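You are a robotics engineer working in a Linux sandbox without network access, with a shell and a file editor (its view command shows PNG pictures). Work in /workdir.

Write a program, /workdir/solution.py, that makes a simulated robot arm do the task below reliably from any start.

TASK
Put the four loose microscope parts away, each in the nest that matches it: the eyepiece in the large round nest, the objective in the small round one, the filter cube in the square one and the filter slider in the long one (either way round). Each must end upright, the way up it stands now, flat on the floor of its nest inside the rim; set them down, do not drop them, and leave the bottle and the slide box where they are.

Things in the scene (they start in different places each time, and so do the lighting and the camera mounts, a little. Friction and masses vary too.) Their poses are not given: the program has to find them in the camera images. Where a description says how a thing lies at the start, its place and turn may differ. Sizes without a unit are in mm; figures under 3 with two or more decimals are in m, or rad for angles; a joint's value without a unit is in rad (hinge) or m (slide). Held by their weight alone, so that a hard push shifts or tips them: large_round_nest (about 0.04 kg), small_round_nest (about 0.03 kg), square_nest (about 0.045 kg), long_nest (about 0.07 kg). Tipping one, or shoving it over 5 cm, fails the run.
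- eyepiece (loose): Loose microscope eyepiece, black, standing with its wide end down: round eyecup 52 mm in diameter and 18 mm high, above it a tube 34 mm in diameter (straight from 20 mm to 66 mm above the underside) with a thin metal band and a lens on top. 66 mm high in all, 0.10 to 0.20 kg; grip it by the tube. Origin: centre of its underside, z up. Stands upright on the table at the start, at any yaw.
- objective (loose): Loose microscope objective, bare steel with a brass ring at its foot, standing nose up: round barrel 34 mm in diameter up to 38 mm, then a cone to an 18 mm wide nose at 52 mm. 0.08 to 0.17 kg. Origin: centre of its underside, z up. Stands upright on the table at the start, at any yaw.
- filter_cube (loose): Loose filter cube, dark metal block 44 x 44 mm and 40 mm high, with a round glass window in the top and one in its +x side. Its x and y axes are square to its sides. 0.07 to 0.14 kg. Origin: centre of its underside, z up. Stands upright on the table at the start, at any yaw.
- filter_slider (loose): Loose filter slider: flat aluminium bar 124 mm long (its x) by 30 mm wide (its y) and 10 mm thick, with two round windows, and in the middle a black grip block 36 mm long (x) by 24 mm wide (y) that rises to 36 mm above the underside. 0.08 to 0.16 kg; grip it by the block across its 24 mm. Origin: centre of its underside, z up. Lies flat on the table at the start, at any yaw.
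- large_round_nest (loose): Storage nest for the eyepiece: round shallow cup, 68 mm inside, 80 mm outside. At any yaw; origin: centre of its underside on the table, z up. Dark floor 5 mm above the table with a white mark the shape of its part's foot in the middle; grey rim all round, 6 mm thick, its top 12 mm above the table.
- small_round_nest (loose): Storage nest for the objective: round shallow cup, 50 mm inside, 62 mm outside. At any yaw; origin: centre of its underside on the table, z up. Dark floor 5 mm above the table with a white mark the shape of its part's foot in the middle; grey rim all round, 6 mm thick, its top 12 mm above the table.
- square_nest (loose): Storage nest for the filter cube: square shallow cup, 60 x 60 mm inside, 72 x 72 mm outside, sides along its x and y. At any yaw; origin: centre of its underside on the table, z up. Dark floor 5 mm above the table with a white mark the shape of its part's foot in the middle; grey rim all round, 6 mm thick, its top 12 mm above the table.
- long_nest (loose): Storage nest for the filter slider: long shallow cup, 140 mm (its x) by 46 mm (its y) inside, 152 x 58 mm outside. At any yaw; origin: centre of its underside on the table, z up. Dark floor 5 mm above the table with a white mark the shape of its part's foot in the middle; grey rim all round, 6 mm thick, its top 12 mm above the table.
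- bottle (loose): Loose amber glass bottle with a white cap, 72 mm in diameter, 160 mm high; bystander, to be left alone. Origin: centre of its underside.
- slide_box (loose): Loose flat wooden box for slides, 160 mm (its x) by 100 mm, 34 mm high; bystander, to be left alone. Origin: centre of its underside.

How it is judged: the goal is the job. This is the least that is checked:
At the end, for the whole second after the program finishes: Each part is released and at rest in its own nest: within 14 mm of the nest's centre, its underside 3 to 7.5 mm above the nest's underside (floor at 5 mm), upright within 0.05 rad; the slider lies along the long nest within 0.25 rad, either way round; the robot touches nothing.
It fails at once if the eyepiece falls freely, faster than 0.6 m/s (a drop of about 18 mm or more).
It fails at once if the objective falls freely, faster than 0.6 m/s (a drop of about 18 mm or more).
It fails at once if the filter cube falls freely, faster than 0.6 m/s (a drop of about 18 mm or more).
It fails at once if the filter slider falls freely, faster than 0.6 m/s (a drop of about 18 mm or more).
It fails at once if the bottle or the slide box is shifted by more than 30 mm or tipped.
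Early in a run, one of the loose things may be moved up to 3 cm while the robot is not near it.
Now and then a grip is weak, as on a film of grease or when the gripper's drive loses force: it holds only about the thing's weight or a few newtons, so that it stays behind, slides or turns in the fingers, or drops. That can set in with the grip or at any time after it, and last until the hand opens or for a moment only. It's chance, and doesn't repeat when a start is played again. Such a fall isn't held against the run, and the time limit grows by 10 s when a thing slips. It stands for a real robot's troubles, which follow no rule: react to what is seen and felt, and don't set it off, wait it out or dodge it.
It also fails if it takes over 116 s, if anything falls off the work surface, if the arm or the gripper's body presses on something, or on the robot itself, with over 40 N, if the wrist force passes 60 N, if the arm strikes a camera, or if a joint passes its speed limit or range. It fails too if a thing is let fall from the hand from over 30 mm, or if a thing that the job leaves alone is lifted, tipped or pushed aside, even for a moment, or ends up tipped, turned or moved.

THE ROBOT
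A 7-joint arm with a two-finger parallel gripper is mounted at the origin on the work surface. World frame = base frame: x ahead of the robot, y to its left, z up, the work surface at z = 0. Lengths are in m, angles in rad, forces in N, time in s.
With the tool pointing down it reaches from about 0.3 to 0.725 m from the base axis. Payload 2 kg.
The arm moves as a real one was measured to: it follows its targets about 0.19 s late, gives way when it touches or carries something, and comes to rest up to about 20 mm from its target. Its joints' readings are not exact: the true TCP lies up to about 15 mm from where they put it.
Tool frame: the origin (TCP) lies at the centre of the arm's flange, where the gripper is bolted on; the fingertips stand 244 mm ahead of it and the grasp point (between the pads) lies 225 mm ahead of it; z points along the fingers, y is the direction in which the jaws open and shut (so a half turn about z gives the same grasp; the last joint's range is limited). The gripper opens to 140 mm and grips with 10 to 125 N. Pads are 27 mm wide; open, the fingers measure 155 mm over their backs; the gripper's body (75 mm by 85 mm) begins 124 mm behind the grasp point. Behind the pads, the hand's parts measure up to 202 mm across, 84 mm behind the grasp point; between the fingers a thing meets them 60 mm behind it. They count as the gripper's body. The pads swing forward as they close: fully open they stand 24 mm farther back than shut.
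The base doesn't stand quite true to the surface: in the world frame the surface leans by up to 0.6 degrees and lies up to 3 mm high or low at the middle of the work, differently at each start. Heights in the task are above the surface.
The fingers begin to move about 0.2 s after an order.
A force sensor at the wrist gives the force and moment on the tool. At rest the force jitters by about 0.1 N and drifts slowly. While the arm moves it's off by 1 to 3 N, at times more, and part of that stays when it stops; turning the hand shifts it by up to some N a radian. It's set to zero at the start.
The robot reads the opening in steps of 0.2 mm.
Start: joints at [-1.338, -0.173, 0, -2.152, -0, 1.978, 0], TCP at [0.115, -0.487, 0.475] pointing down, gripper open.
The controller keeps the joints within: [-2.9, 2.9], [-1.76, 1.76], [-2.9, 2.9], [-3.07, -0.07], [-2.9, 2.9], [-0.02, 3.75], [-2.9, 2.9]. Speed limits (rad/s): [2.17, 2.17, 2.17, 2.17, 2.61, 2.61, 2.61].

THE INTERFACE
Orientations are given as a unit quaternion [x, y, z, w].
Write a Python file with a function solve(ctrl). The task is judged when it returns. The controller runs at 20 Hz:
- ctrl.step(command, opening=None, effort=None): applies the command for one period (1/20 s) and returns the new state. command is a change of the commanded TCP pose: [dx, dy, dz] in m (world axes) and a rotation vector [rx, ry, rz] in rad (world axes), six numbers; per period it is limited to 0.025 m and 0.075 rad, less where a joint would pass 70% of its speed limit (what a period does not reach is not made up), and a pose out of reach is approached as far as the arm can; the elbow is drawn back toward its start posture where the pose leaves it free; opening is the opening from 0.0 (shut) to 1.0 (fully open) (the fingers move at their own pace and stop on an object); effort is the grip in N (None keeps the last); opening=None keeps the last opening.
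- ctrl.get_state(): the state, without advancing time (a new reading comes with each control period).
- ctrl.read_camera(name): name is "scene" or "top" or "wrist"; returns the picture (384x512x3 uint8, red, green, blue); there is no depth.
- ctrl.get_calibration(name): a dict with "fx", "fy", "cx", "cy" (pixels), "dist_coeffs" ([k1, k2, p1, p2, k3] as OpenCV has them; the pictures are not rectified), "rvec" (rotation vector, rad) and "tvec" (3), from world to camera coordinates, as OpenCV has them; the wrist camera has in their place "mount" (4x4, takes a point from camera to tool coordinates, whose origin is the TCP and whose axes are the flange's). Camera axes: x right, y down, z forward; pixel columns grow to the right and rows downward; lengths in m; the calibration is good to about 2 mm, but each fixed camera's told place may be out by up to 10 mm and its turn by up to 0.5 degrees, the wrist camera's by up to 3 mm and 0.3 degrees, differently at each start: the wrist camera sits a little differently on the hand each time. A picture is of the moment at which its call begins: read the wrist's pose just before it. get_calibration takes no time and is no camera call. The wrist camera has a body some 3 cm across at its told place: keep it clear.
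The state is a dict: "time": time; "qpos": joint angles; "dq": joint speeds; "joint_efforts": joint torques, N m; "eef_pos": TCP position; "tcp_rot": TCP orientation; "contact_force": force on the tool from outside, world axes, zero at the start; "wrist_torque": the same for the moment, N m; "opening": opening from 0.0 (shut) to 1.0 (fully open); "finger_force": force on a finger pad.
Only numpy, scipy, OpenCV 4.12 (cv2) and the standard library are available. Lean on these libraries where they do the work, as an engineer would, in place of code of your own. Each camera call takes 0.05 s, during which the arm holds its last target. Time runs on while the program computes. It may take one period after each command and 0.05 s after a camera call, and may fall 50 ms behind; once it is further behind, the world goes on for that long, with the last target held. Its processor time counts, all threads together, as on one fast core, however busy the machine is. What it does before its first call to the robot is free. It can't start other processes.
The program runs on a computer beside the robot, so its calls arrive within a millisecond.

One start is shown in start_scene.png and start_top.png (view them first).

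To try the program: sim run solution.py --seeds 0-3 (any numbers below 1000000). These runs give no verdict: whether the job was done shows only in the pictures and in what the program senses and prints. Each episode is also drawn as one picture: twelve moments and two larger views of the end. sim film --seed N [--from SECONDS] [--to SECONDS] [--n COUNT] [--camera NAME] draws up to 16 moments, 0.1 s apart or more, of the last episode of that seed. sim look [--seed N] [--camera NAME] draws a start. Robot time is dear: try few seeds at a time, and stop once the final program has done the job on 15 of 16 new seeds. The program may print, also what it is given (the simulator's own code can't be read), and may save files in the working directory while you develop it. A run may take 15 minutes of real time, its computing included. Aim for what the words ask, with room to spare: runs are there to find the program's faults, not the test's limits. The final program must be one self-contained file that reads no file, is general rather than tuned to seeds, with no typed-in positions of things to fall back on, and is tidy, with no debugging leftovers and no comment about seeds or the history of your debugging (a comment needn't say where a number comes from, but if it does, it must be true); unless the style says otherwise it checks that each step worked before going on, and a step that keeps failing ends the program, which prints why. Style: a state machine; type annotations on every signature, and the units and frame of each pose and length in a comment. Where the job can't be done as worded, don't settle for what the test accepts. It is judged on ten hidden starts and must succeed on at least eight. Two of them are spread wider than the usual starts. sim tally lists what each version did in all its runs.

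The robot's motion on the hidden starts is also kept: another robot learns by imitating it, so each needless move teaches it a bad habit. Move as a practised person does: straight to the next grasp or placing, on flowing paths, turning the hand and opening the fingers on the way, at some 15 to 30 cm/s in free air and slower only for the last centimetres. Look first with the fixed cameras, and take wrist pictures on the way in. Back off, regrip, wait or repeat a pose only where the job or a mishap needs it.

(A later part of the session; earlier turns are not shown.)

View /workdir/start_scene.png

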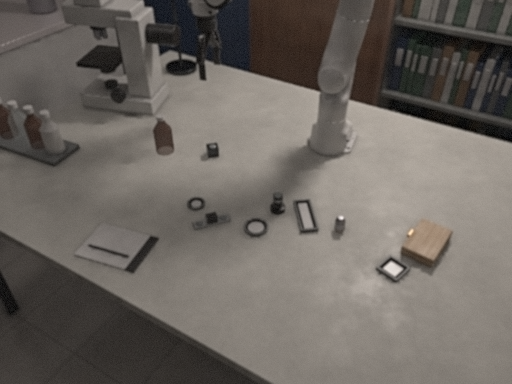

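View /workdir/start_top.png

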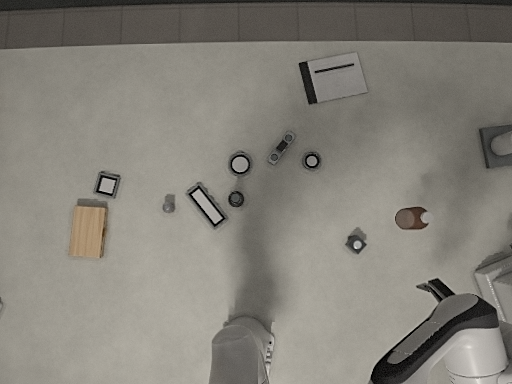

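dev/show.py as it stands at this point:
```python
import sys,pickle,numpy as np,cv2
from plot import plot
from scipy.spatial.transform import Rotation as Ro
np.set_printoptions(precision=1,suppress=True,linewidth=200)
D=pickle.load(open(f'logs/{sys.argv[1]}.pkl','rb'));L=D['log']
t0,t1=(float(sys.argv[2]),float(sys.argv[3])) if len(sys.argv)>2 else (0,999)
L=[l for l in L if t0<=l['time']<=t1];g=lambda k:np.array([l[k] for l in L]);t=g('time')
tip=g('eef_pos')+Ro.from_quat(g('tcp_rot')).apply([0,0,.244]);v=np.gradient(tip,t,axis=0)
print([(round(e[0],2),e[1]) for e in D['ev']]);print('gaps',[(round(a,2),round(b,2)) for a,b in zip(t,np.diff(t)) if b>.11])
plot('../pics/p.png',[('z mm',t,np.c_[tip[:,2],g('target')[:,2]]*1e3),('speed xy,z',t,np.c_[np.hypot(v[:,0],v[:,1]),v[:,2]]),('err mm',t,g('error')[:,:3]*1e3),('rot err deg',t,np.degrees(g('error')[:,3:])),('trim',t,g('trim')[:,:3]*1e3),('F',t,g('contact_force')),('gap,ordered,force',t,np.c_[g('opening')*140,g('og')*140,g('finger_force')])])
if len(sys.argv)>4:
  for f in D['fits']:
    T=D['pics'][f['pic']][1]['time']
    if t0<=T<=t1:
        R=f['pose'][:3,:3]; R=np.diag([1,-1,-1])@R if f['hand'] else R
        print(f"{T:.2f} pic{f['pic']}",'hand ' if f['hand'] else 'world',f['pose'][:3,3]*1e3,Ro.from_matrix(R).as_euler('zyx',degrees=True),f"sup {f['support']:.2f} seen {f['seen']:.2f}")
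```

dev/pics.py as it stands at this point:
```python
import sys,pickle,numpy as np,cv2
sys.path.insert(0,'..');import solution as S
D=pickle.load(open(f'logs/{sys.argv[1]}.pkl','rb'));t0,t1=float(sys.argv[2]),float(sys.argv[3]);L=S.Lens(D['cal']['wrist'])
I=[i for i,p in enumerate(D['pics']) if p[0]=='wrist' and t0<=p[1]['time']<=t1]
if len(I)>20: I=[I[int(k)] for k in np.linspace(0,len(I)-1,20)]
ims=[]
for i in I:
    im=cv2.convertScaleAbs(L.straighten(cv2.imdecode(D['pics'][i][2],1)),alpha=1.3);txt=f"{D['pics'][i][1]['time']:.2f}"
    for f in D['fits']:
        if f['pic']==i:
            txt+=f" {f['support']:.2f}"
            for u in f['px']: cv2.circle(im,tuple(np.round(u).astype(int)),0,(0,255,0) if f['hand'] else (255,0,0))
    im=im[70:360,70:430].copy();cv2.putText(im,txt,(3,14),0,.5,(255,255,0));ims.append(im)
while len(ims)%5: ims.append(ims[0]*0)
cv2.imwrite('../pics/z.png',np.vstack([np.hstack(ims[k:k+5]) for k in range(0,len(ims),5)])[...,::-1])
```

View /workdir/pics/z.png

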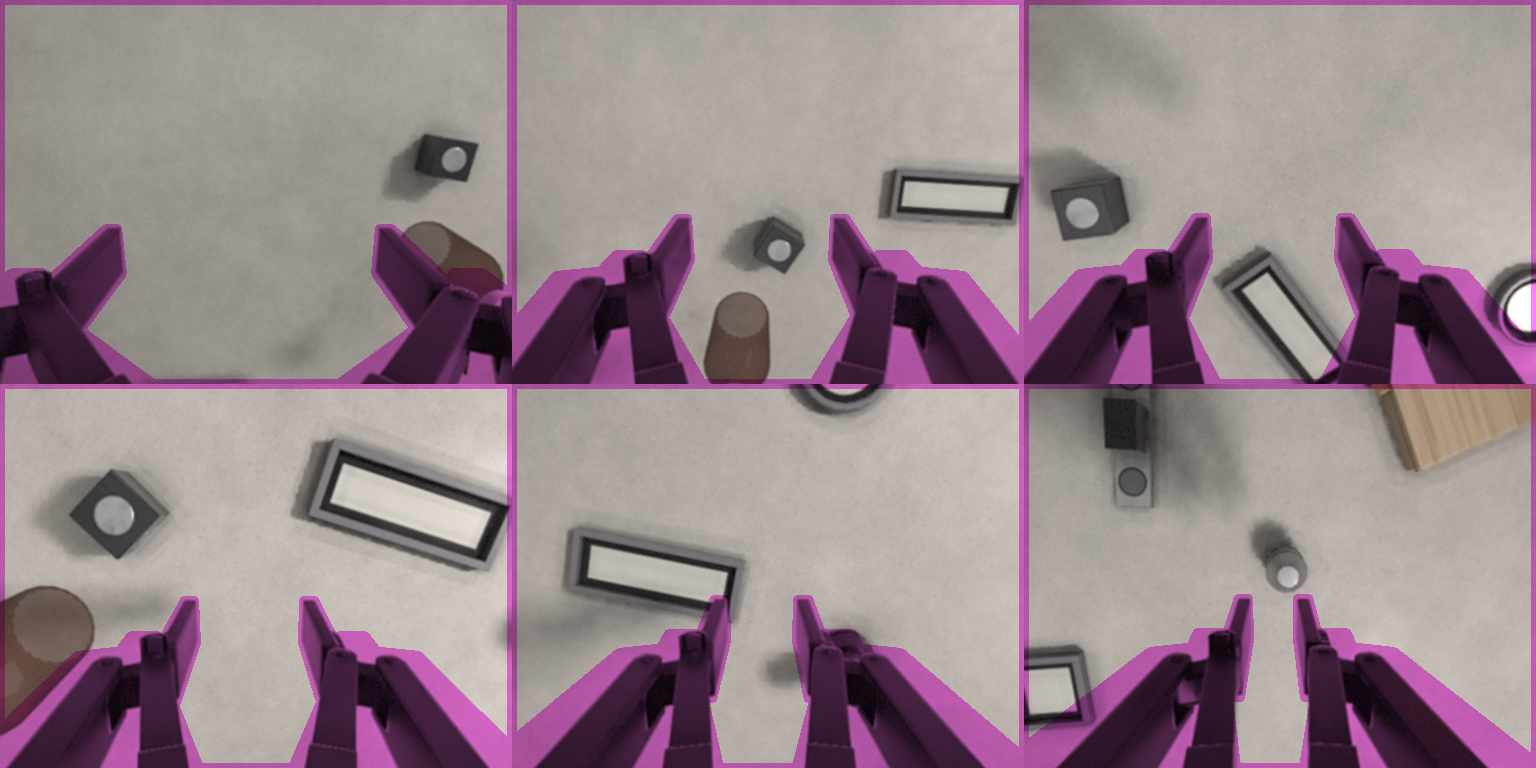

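```bash
cd /workdir; sim run dev/logged.py --seeds 1-3
```

```text
seed 1: ran (14.1 s, 1.0 s of it while the program computed)
  peaks (forces smoothed over 0.04 s; joint_speed as a share of its limit): {'wrist_N': 5.81, 'joint_speed': 0.4}
  printed:
      8.7 s  the filter cube does not show between the fingers
    stopped: the filter cube is not to be seen standing upright; it may have fallen over
    log 1910
seed 2: ran (38.0 s, 0.45 s of it while the program computed)
  peaks (forces smoothed over 0.04 s; joint_speed as a share of its limit): {'wrist_N': 10.64, 'joint_speed': 0.53}
  printed:
      4.5 s  the eyepiece is slipping
      6.4 s  DBG eyepiece off 108.5 [-76.7  76.7  -6.4]
      6.4 s  the eyepiece is down, but not in its nest
     10.3 s  DBG eyepiece off 0.2 [ 0.1  0.2 -0.7]
     10.3 s  the eyepiece is in its nest
     17.8 s  DBG filter cube off 0.3 [ 0.3 -0.2 -0.1]
     17.8 s  the filter cube is in its nest
     25.2 s  DBG objective off 2.5 [ 1.4  2.1 -3.4]
     25.2 s  the objective is down, but not in its nest
     28.6 s  DBG objective off 1.8 [ 1.8 -0.1 -1.9]
     28.6 s  the objective is in its nest
     35.9 s  DBG filter slider off 1.1 [-0.1  0.9  1.2]
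     35.9 s  the filter slider is in its nest
     36.6 s  all four parts are in their nests
    log 097e
seed 3: ran (30.57 s, 0.47 s of it while the program computed)
  peaks (forces smoothed over 0.04 s; joint_speed as a share of its limit): {'wrist_N': 12.31, 'joint_speed': 0.44}
  printed:
      8.4 s  DBG filter cube off 1.0 [ 0.2 -0.3  0.3]
      8.4 s  the filter cube is in its nest
     11.0 s  the eyepiece has been moved
     15.2 s  DBG objective off 4.8 [-2.1  4.3  0.7]
     15.2 s  the objective is in its nest
     22.4 s  DBG filter slider off 0.6 [0.5 0.2 0.7]
     22.4 s  the filter slider is in its nest
     28.4 s  DBG eyepiece off 1.5 [ 1.2 -0.9  2.1]
     28.4 s  the eyepiece is in its nest
     29.2 s  all four parts are in their nests
    log 4e53
seed 1 drawn, picture: /workdir/pics/film_15_1.png
seed 2 drawn, picture: /workdir/pics/film_15_2.png
seed 3 drawn, picture: /workdir/pics/film_15_3.png
3 run
```

```bash
cd /workdir/dev; python3 show.py 1910 5 15 f;python3 show.py 097e 3 7 f; python3 show.py 097e 20 29 f; python3 show.py 4e53 0 17; python3 pics.py 097e 22 29; cp ../pics/z.png ../pics/z2.png; python3 pics.py 1910 5.3 15
```

View /workdir/pics/p.png

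View /workdir/pics/z.png

View /workdir/pics/z2.png

```text
[(0.0, 'survey'), (0.63, 'choose'), (0.63, 'reach'), (3.28, 'grip'), (3.93, 'carry'), (8.28, 'release'), (8.73, 'find')]
gaps []
5.08 pic19 hand  [ -0.5  -0.1 258.7] [90.6  0.   0.4] sup 0.94 seen 0.71
5.28 pic20 hand  [ -0.5  -0.1 258.7] [90.6  0.   0.4] sup 0.91 seen 0.71
5.28 pic20 world [656.2 -99.5   4.1] [ 9.1 -0.  -0.3] sup 1.00 seen 0.74
5.48 pic21 hand  [ -0.5  -0.1 258.7] [90.6  0.   0.4] sup 0.72 seen 0.71
5.48 pic21 world [657.1 -98.4   4. ] [ 8.9 -0.2 -0.4] sup 1.00 seen 0.80
5.68 pic22 hand  [ -0.5  -0.1 258.7] [90.6  0.   0.4] sup 0.82 seen 0.71
5.68 pic22 world [657.7 -97.3   4.1] [ 9.2  0.  -0.1] sup 1.00 seen 0.57
5.88 pic23 hand  [ -0.5  -0.1 258.7] [90.6  0.   0.4] sup 0.80 seen 0.71
5.88 pic23 world [657.9 -96.6   4.1] [ 9.1 -0.  -0. ] sup 1.00 seen 0.33
6.08 pic24 hand  [ -0.5  -0.1 258.7] [90.6  0.   0.4] sup 0.80 seen 0.71
6.08 pic24 world [658.1 -96.3   4.3] [ 9.1  0.  -0. ] sup 1.00 seen 0.48
6.28 pic25 hand  [ -0.6  -0.1 258.7] [90.6  0.   0.4] sup 0.82 seen 0.71
6.28 pic25 world [658.2 -96.3   4.3] [9. 0. 0.] sup 1.00 seen 0.26
6.48 pic26 hand  [ -0.5  -0.1 258.7] [90.6  0.   0.4] sup 0.80 seen 0.71
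6.48 pic26 world [658.2 -96.3   4.3] [ 9.  0. -0.] sup 0.00 seen 0.05
6.48 pic26 world [649.8 -96.4   4.3] [ 9.1  0.  -0. ] sup 0.56 seen 0.49
6.68 pic27 hand  [ -0.5  -0.1 258.7] [90.6  0.   0.4] sup 0.80 seen 0.71
6.68 pic27 world [657.9 -95.1   4.4] [ 9.1  0.  -0. ] sup 1.00 seen 0.54
6.88 pic28 hand  [ -0.5  -0.1 258.7] [90.6  0.   0.4] sup 0.80 seen 0.71
6.88 pic28 world [658.  -95.3   4.8] [ 9.  -0.1  0. ] sup 1.00 seen 0.51
7.08 pic29 hand  [ -0.5  -0.1 258.7] [90.6  0.   0.4] sup 0.78 seen 0.71
7.08 pic29 world [657.9 -95.1   5. ] [ 9. -0.  0.] sup 1.00 seen 0.49
7.28 pic30 hand  [ -0.5  -0.1 258.7] [90.6  0.   0.4] sup 0.80 seen 0.71
7.28 pic30 world [657.9 -94.8   5.1] [ 9. -0.  0.] sup 1.00 seen 0.42
7.48 pic31 hand  [ -0.5  -0.1 258.7] [90.6  0.   0.4] sup 0.82 seen 0.71
7.68 pic32 hand  [ -0.5  -0.1 258.7] [90.6  0.   0.4] sup 0.83 seen 0.71
7.88 pic33 hand  [ -0.5  -0.1 258.7] [90.6  0.   0.4] sup 0.72 seen 0.71
8.08 pic34 hand  [ -0.5  -0.1 258.7] [90.6  0.   0.4] sup 0.71 seen 0.71
8.68 pic35 world [655.9 -94.4   7. ] [98.8 -0.2 -0.1] sup 0.54 seen 1.00
8.68 pic35 world [655.6 -94.4   7.7] [98.8 -0.2 -0.1] sup 0.56 seen 1.00
9.63 pic36 world [655.  -96.1   7.5] [171.9  -0.   -0. ] sup 0.47 seen 1.00
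[(0.0, 'survey'), (0.57, 'choose'), (0.57, 'reach'), (3.27, 'grip'), (3.92, 'carry'), (4.53, 'set_down'), (5.97, 'release'), (6.42, 'choose'), (6.42, 'reach'), (7.08, 'grip'), (7.72, 'carry'), (9.82, 'release'), (10.28, 'choose'), (10.28, 'reach'), (14.12, 'grip'), (14.78, 'carry'), (17.32, 'release'), (17.77, 'choose'), (17.77, 'reach'), (19.98, 'grip'), (20.68, 'carry'), (24.73, 'release'), (25.18, 'choose'), (25.18, 'reach'), (25.38, 'grip'), (26.07, 'carry'), (28.18, 'release'), (28.62, 'choose'), (28.62, 'reach'), (31.32, 'grip'), (31.98, 'carry'), (35.48, 'release'), (35.92, 'choose'), (35.92, 'leave')]
gaps []
3.88 pic11 hand  [ -3.1   0.1 271.8] [77.  -0.2  0.2] sup 0.90 seen 0.63
4.08 pic12 hand  [ -3.    0.1 271.8] [77.  -0.2  0.2] sup 0.94 seen 0.63
4.28 pic13 hand  [ -3.1   0.1 271.8] [77.  -0.2  0.2] sup 0.91 seen 0.63
4.47 pic14 hand  [ -3.1   0.1 271.8] [77.  -0.2  0.2] sup 0.01 seen 0.63
4.47 pic14 hand  [ -5.7   0.2 272.5] [77.  -0.3  0.1] sup 0.22 seen 0.64
4.47 pic14 hand  [ -4.9   0.2 276.6] [77.  -0.7  0.2] sup 0.26 seen 0.64
4.47 pic14 hand  [ -3.6   0.4 283.2] [77.  -0.1  0.2] sup 0.25 seen 0.66
4.47 pic14 hand  [ -6.7   0.1 287.9] [77.   0.5  0.1] sup 0.93 seen 0.70
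4.47 pic14 hand  [  2.8   0.1 271.9] [77.1 -8.1  0.2] sup 0.18 seen 0.61
4.47 pic14 hand  [-10.7   0.  271.2] [77.   6.5  0.2] sup 0.24 seen 0.67
4.67 pic15 hand  [ -6.7   0.1 287.9] [77.   0.5  0.1] sup 0.24 seen 0.65
4.67 pic15 hand  [-10.3   0.  287.5] [77.   3.4  0.1] sup 0.41 seen 0.67
4.67 pic15 hand  [ -8.5   0.1 294.1] [77.   0.6  0.1] sup 0.91 seen 0.67
4.67 pic15 hand  [ -8.4   0.  294.7] [77.   0.6  0.1] sup 0.91 seen 0.67
4.67 pic15 hand  [ -8.3   0.1 295.5] [77.   0.8  0.1] sup 0.91 seen 0.67
4.67 pic15 hand  [  3.9   0.  297.9] [77.  -8.9  0.1] sup 0.53 seen 0.65
4.67 pic15 hand  [-14.   0. 292.] [77.   7.8  0.1] sup 0.33 seen 0.68
4.88 pic16 hand  [ -8.6   0.1 294.1] [77.   0.6  0.1] sup 0.90 seen 0.66
5.08 pic17 hand  [ -8.6   0.1 294.1] [77.   0.6  0.1] sup 0.92 seen 0.66
5.28 pic18 hand  [ -8.6   0.1 294.1] [77.   0.6  0.1] sup 0.90 seen 0.66
5.47 pic19 hand  [ -8.6   0.1 294.1] [77.   0.6  0.1] sup 0.91 seen 0.66
5.67 pic20 hand  [ -8.6   0.1 294.1] [77.   0.6  0.1] sup 0.90 seen 0.66
5.88 pic21 hand  [ -8.6   0.1 294.1] [77.   0.6  0.1] sup 0.87 seen 0.66
6.38 pic22 world [ 492.5 -281.    -0.5] [ 0.4 -0.2  0.5] sup 0.84 seen 1.00
6.58 pic23 world [ 492.6 -281.1   -0.4] [ 0.4 -0.3  0.4] sup 0.84 seen 1.00
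6.78 pic24 world [ 492.9 -282.2   -1.4] [ 0.4 -0.5 -0.4] sup 0.91 seen 1.00
[(0.0, 'survey'), (0.57, 'choose'), (0.57, 'reach'), (3.27, 'grip'), (3.92, 'carry'), (4.53, 'set_down'), (5.97, 'release'), (6.42, 'choose'), (6.42, 'reach'), (7.08, 'grip'), (7.72, 'carry'), (9.82, 'release'), (10.28, 'choose'), (10.28, 'reach'), (14.12, 'grip'), (14.78, 'carry'), (17.32, 'release'), (17.77, 'choose'), (17.77, 'reach'), (19.98, 'grip'), (20.68, 'carry'), (24.73, 'release'), (25.18, 'choose'), (25.18, 'reach'), (25.38, 'grip'), (26.07, 'carry'), (28.18, 'release'), (28.62, 'choose'), (28.62, 'reach'), (31.32, 'grip'), (31.98, 'carry'), (35.48, 'release'), (35.92, 'choose'), (35.92, 'leave')]
gaps []
20.62 pic67 hand  [ -3.6   0.3 260.5] [21.2 -0.   0.1] sup 0.71 seen 0.76
20.82 pic68 hand  [ -3.6   0.3 260.5] [21.2 -0.   0.1] sup 0.69 seen 0.76
21.02 pic69 hand  [ -3.6   0.3 260.5] [21.2 -0.   0.1] sup 0.71 seen 0.76
21.23 pic70 hand  [ -3.6   0.3 260.5] [21.2 -0.   0.1] sup 0.69 seen 0.76
21.43 pic71 hand  [ -3.6   0.3 260.5] [21.2 -0.   0.1] sup 0.64 seen 0.76
21.62 pic72 hand  [ -3.6   0.3 260.5] [21.2 -0.   0.1] sup 0.73 seen 0.76
21.82 pic73 hand  [ -3.6   0.2 260.5] [21.2 -0.   0.1] sup 0.68 seen 0.76
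22.02 pic74 hand  [ -3.6   0.2 260.5] [21.2 -0.   0.1] sup 0.66 seen 0.76
22.23 pic75 hand  [ -3.6   0.2 260.5] [21.2 -0.   0.1] sup 0.68 seen 0.76
22.23 pic75 world [ 573.6 -165.7   11.3] [ 0.  -0.4 -0.4] sup 0.93 seen 0.82
22.43 pic76 hand  [ -3.6   0.3 260.5] [21.2 -0.   0.1] sup 0.66 seen 0.76
22.43 pic76 world [ 573.5 -166.8   11.5] [ 0.  -0.2 -0.3] sup 1.00 seen 0.93
22.62 pic77 hand  [ -3.6   0.2 260.5] [21.2 -0.   0.1] sup 0.73 seen 0.76
22.62 pic77 world [ 573.4 -168.2   11.8] [ 0.  -0.1 -0.2] sup 1.00 seen 0.74
22.82 pic78 hand  [ -3.6   0.3 260.5] [21.2 -0.   0.1] sup 0.63 seen 0.76
22.82 pic78 world [ 573.2 -169.7   11.9] [ 0.   0.  -0.1] sup 0.95 seen 0.65
23.02 pic79 hand  [ -3.6   0.2 260.5] [21.2 -0.   0.1] sup 0.69 seen 0.76
23.02 pic79 world [ 572.9 -170.2   11.7] [ 0.  0. -0.] sup 0.89 seen 0.54
23.23 pic80 hand  [ -3.6   0.2 260.5] [21.2 -0.   0.1] sup 0.75 seen 0.76
23.23 pic80 world [ 572.9 -170.2   11.7] [ 0.  0. -0.] sup 0.00 seen 0.22
23.23 pic80 world [ 574.9 -170.4    3.5] [ 0. -0. -0.] sup 0.00 seen 0.22
23.43 pic81 hand  [ -3.6   0.2 260.5] [21.2 -0.   0.1] sup 0.73 seen 0.76
23.43 pic81 world [ 572.9 -170.2   11.7] [ 0.  0. -0.] sup 0.00 seen 0.22
23.43 pic81 world [ 572.8 -168.2   15.1] [0. 0. 0.] sup 0.00 seen 0.20
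23.62 pic82 hand  [ -3.6   0.2 260.5] [21.2 -0.   0.1] sup 0.66 seen 0.76
23.62 pic82 world [ 573.4 -169.8   11.3] [ 0.  0. -0.] sup 0.95 seen 0.62
23.82 pic83 hand  [ -3.6   0.2 260.5] [21.2 -0.   0.1] sup 0.66 seen 0.76
23.82 pic83 world [ 573.3 -170.    11. ] [ 0.   0.  -0.1] sup 0.90 seen 0.66
24.02 pic84 hand  [ -3.6   0.2 260.5] [21.2 -0.   0.1] sup 0.68 seen 0.76
24.02 pic84 world [ 573.4 -169.6   10.5] [ 0.   0.  -0.1] sup 0.95 seen 0.64
24.23 pic85 hand  [ -3.6   0.2 260.5] [21.2 -0.   0.1] sup 0.75 seen 0.76
24.43 pic86 hand  [ -3.6   0.2 260.5] [21.2 -0.   0.1] sup 0.68 seen 0.76
24.62 pic87 hand  [ -3.6   0.2 260.5] [21.2 -0.   0.1] sup 0.59 seen 0.76
25.12 pic88 world [ 574.7 -167.5    7.2] [-0.2 -0.4 -0.5] sup 0.73 seen 1.00
26.02 pic90 hand  [ -1.7   0.2 258.2] [20.2 -0.6 -0.4] sup 0.72 seen 0.77
26.23 pic91 hand  [ -1.7   0.2 258.2] [20.2 -0.6 -0.4] sup 0.68 seen 0.77
26.43 pic92 hand  [ -1.7   0.2 258.2] [20.2 -0.6 -0.4] sup 0.85 seen 0.77
26.62 pic93 hand  [ -1.7   0.2 258.2] [20.2 -0.6 -0.4] sup 0.82 seen 0.77
26.62 pic93 world [ 573.7 -169.8   10.2] [ 0.  -0.  -0.1] sup 0.95 seen 0.66
26.82 pic94 hand  [ -1.7   0.2 258.2] [20.2 -0.6 -0.4] sup 0.77 seen 0.77
26.82 pic94 world [ 573.5 -170.4    9.9] [ 0. -0. -0.] sup 0.91 seen 0.73
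27.02 pic95 hand  [ -1.7   0.1 258.2] [20.2 -0.6 -0.4] sup 0.77 seen 0.77
27.02 pic95 world [ 573.1 -170.5    9.5] [ 0.  0. -0.] sup 0.90 seen 0.62
27.23 pic96 hand  [ -1.7   0.2 258.2] [20.2 -0.6 -0.4] sup 0.77 seen 0.77
27.23 pic96 world [ 573.1 -170.5    9.5] [ 0.  0. -0.] sup 0.00 seen 0.02
27.23 pic96 world [ 565.4 -166.3   11.8] [0. 0. 0.] sup 0.68 seen 0.34
27.43 pic97 hand  [ -1.7   0.2 258.2] [20.2 -0.6 -0.4] sup 0.88 seen 0.77
27.62 pic98 hand  [ -1.7   0.2 258.2] [20.2 -0.6 -0.4] sup 0.82 seen 0.77
27.82 pic99 hand  [ -1.7   0.2 258.2] [20.2 -0.6 -0.4] sup 0.83 seen 0.77
28.02 pic100 hand  [ -1.7   0.2 258.2] [20.2 -0.6 -0.4] sup 0.70 seen 0.77
28.57 pic101 world [ 574.9 -170.6    7.6] [-1.2 -0.1  0.2] sup 0.74 seen 1.00
[(0.0, 'survey'), (0.61, 'choose'), (0.61, 'reach'), (2.66, 'grip'), (3.31, 'carry'), (7.96, 'release'), (8.41, 'choose'), (8.41, 'reach'), (10.91, 'grip'), (11.61, 'carry'), (14.71, 'release'), (15.16, 'choose'), (15.16, 'reach'), (17.31, 'grip'), (17.96, 'carry'), (21.91, 'release'), (22.36, 'choose'), (22.36, 'reach'), (24.41, 'grip'), (25.06, 'carry'), (27.96, 'release'), (28.41, 'choose'), (28.41, 'leave')]
gaps []
```

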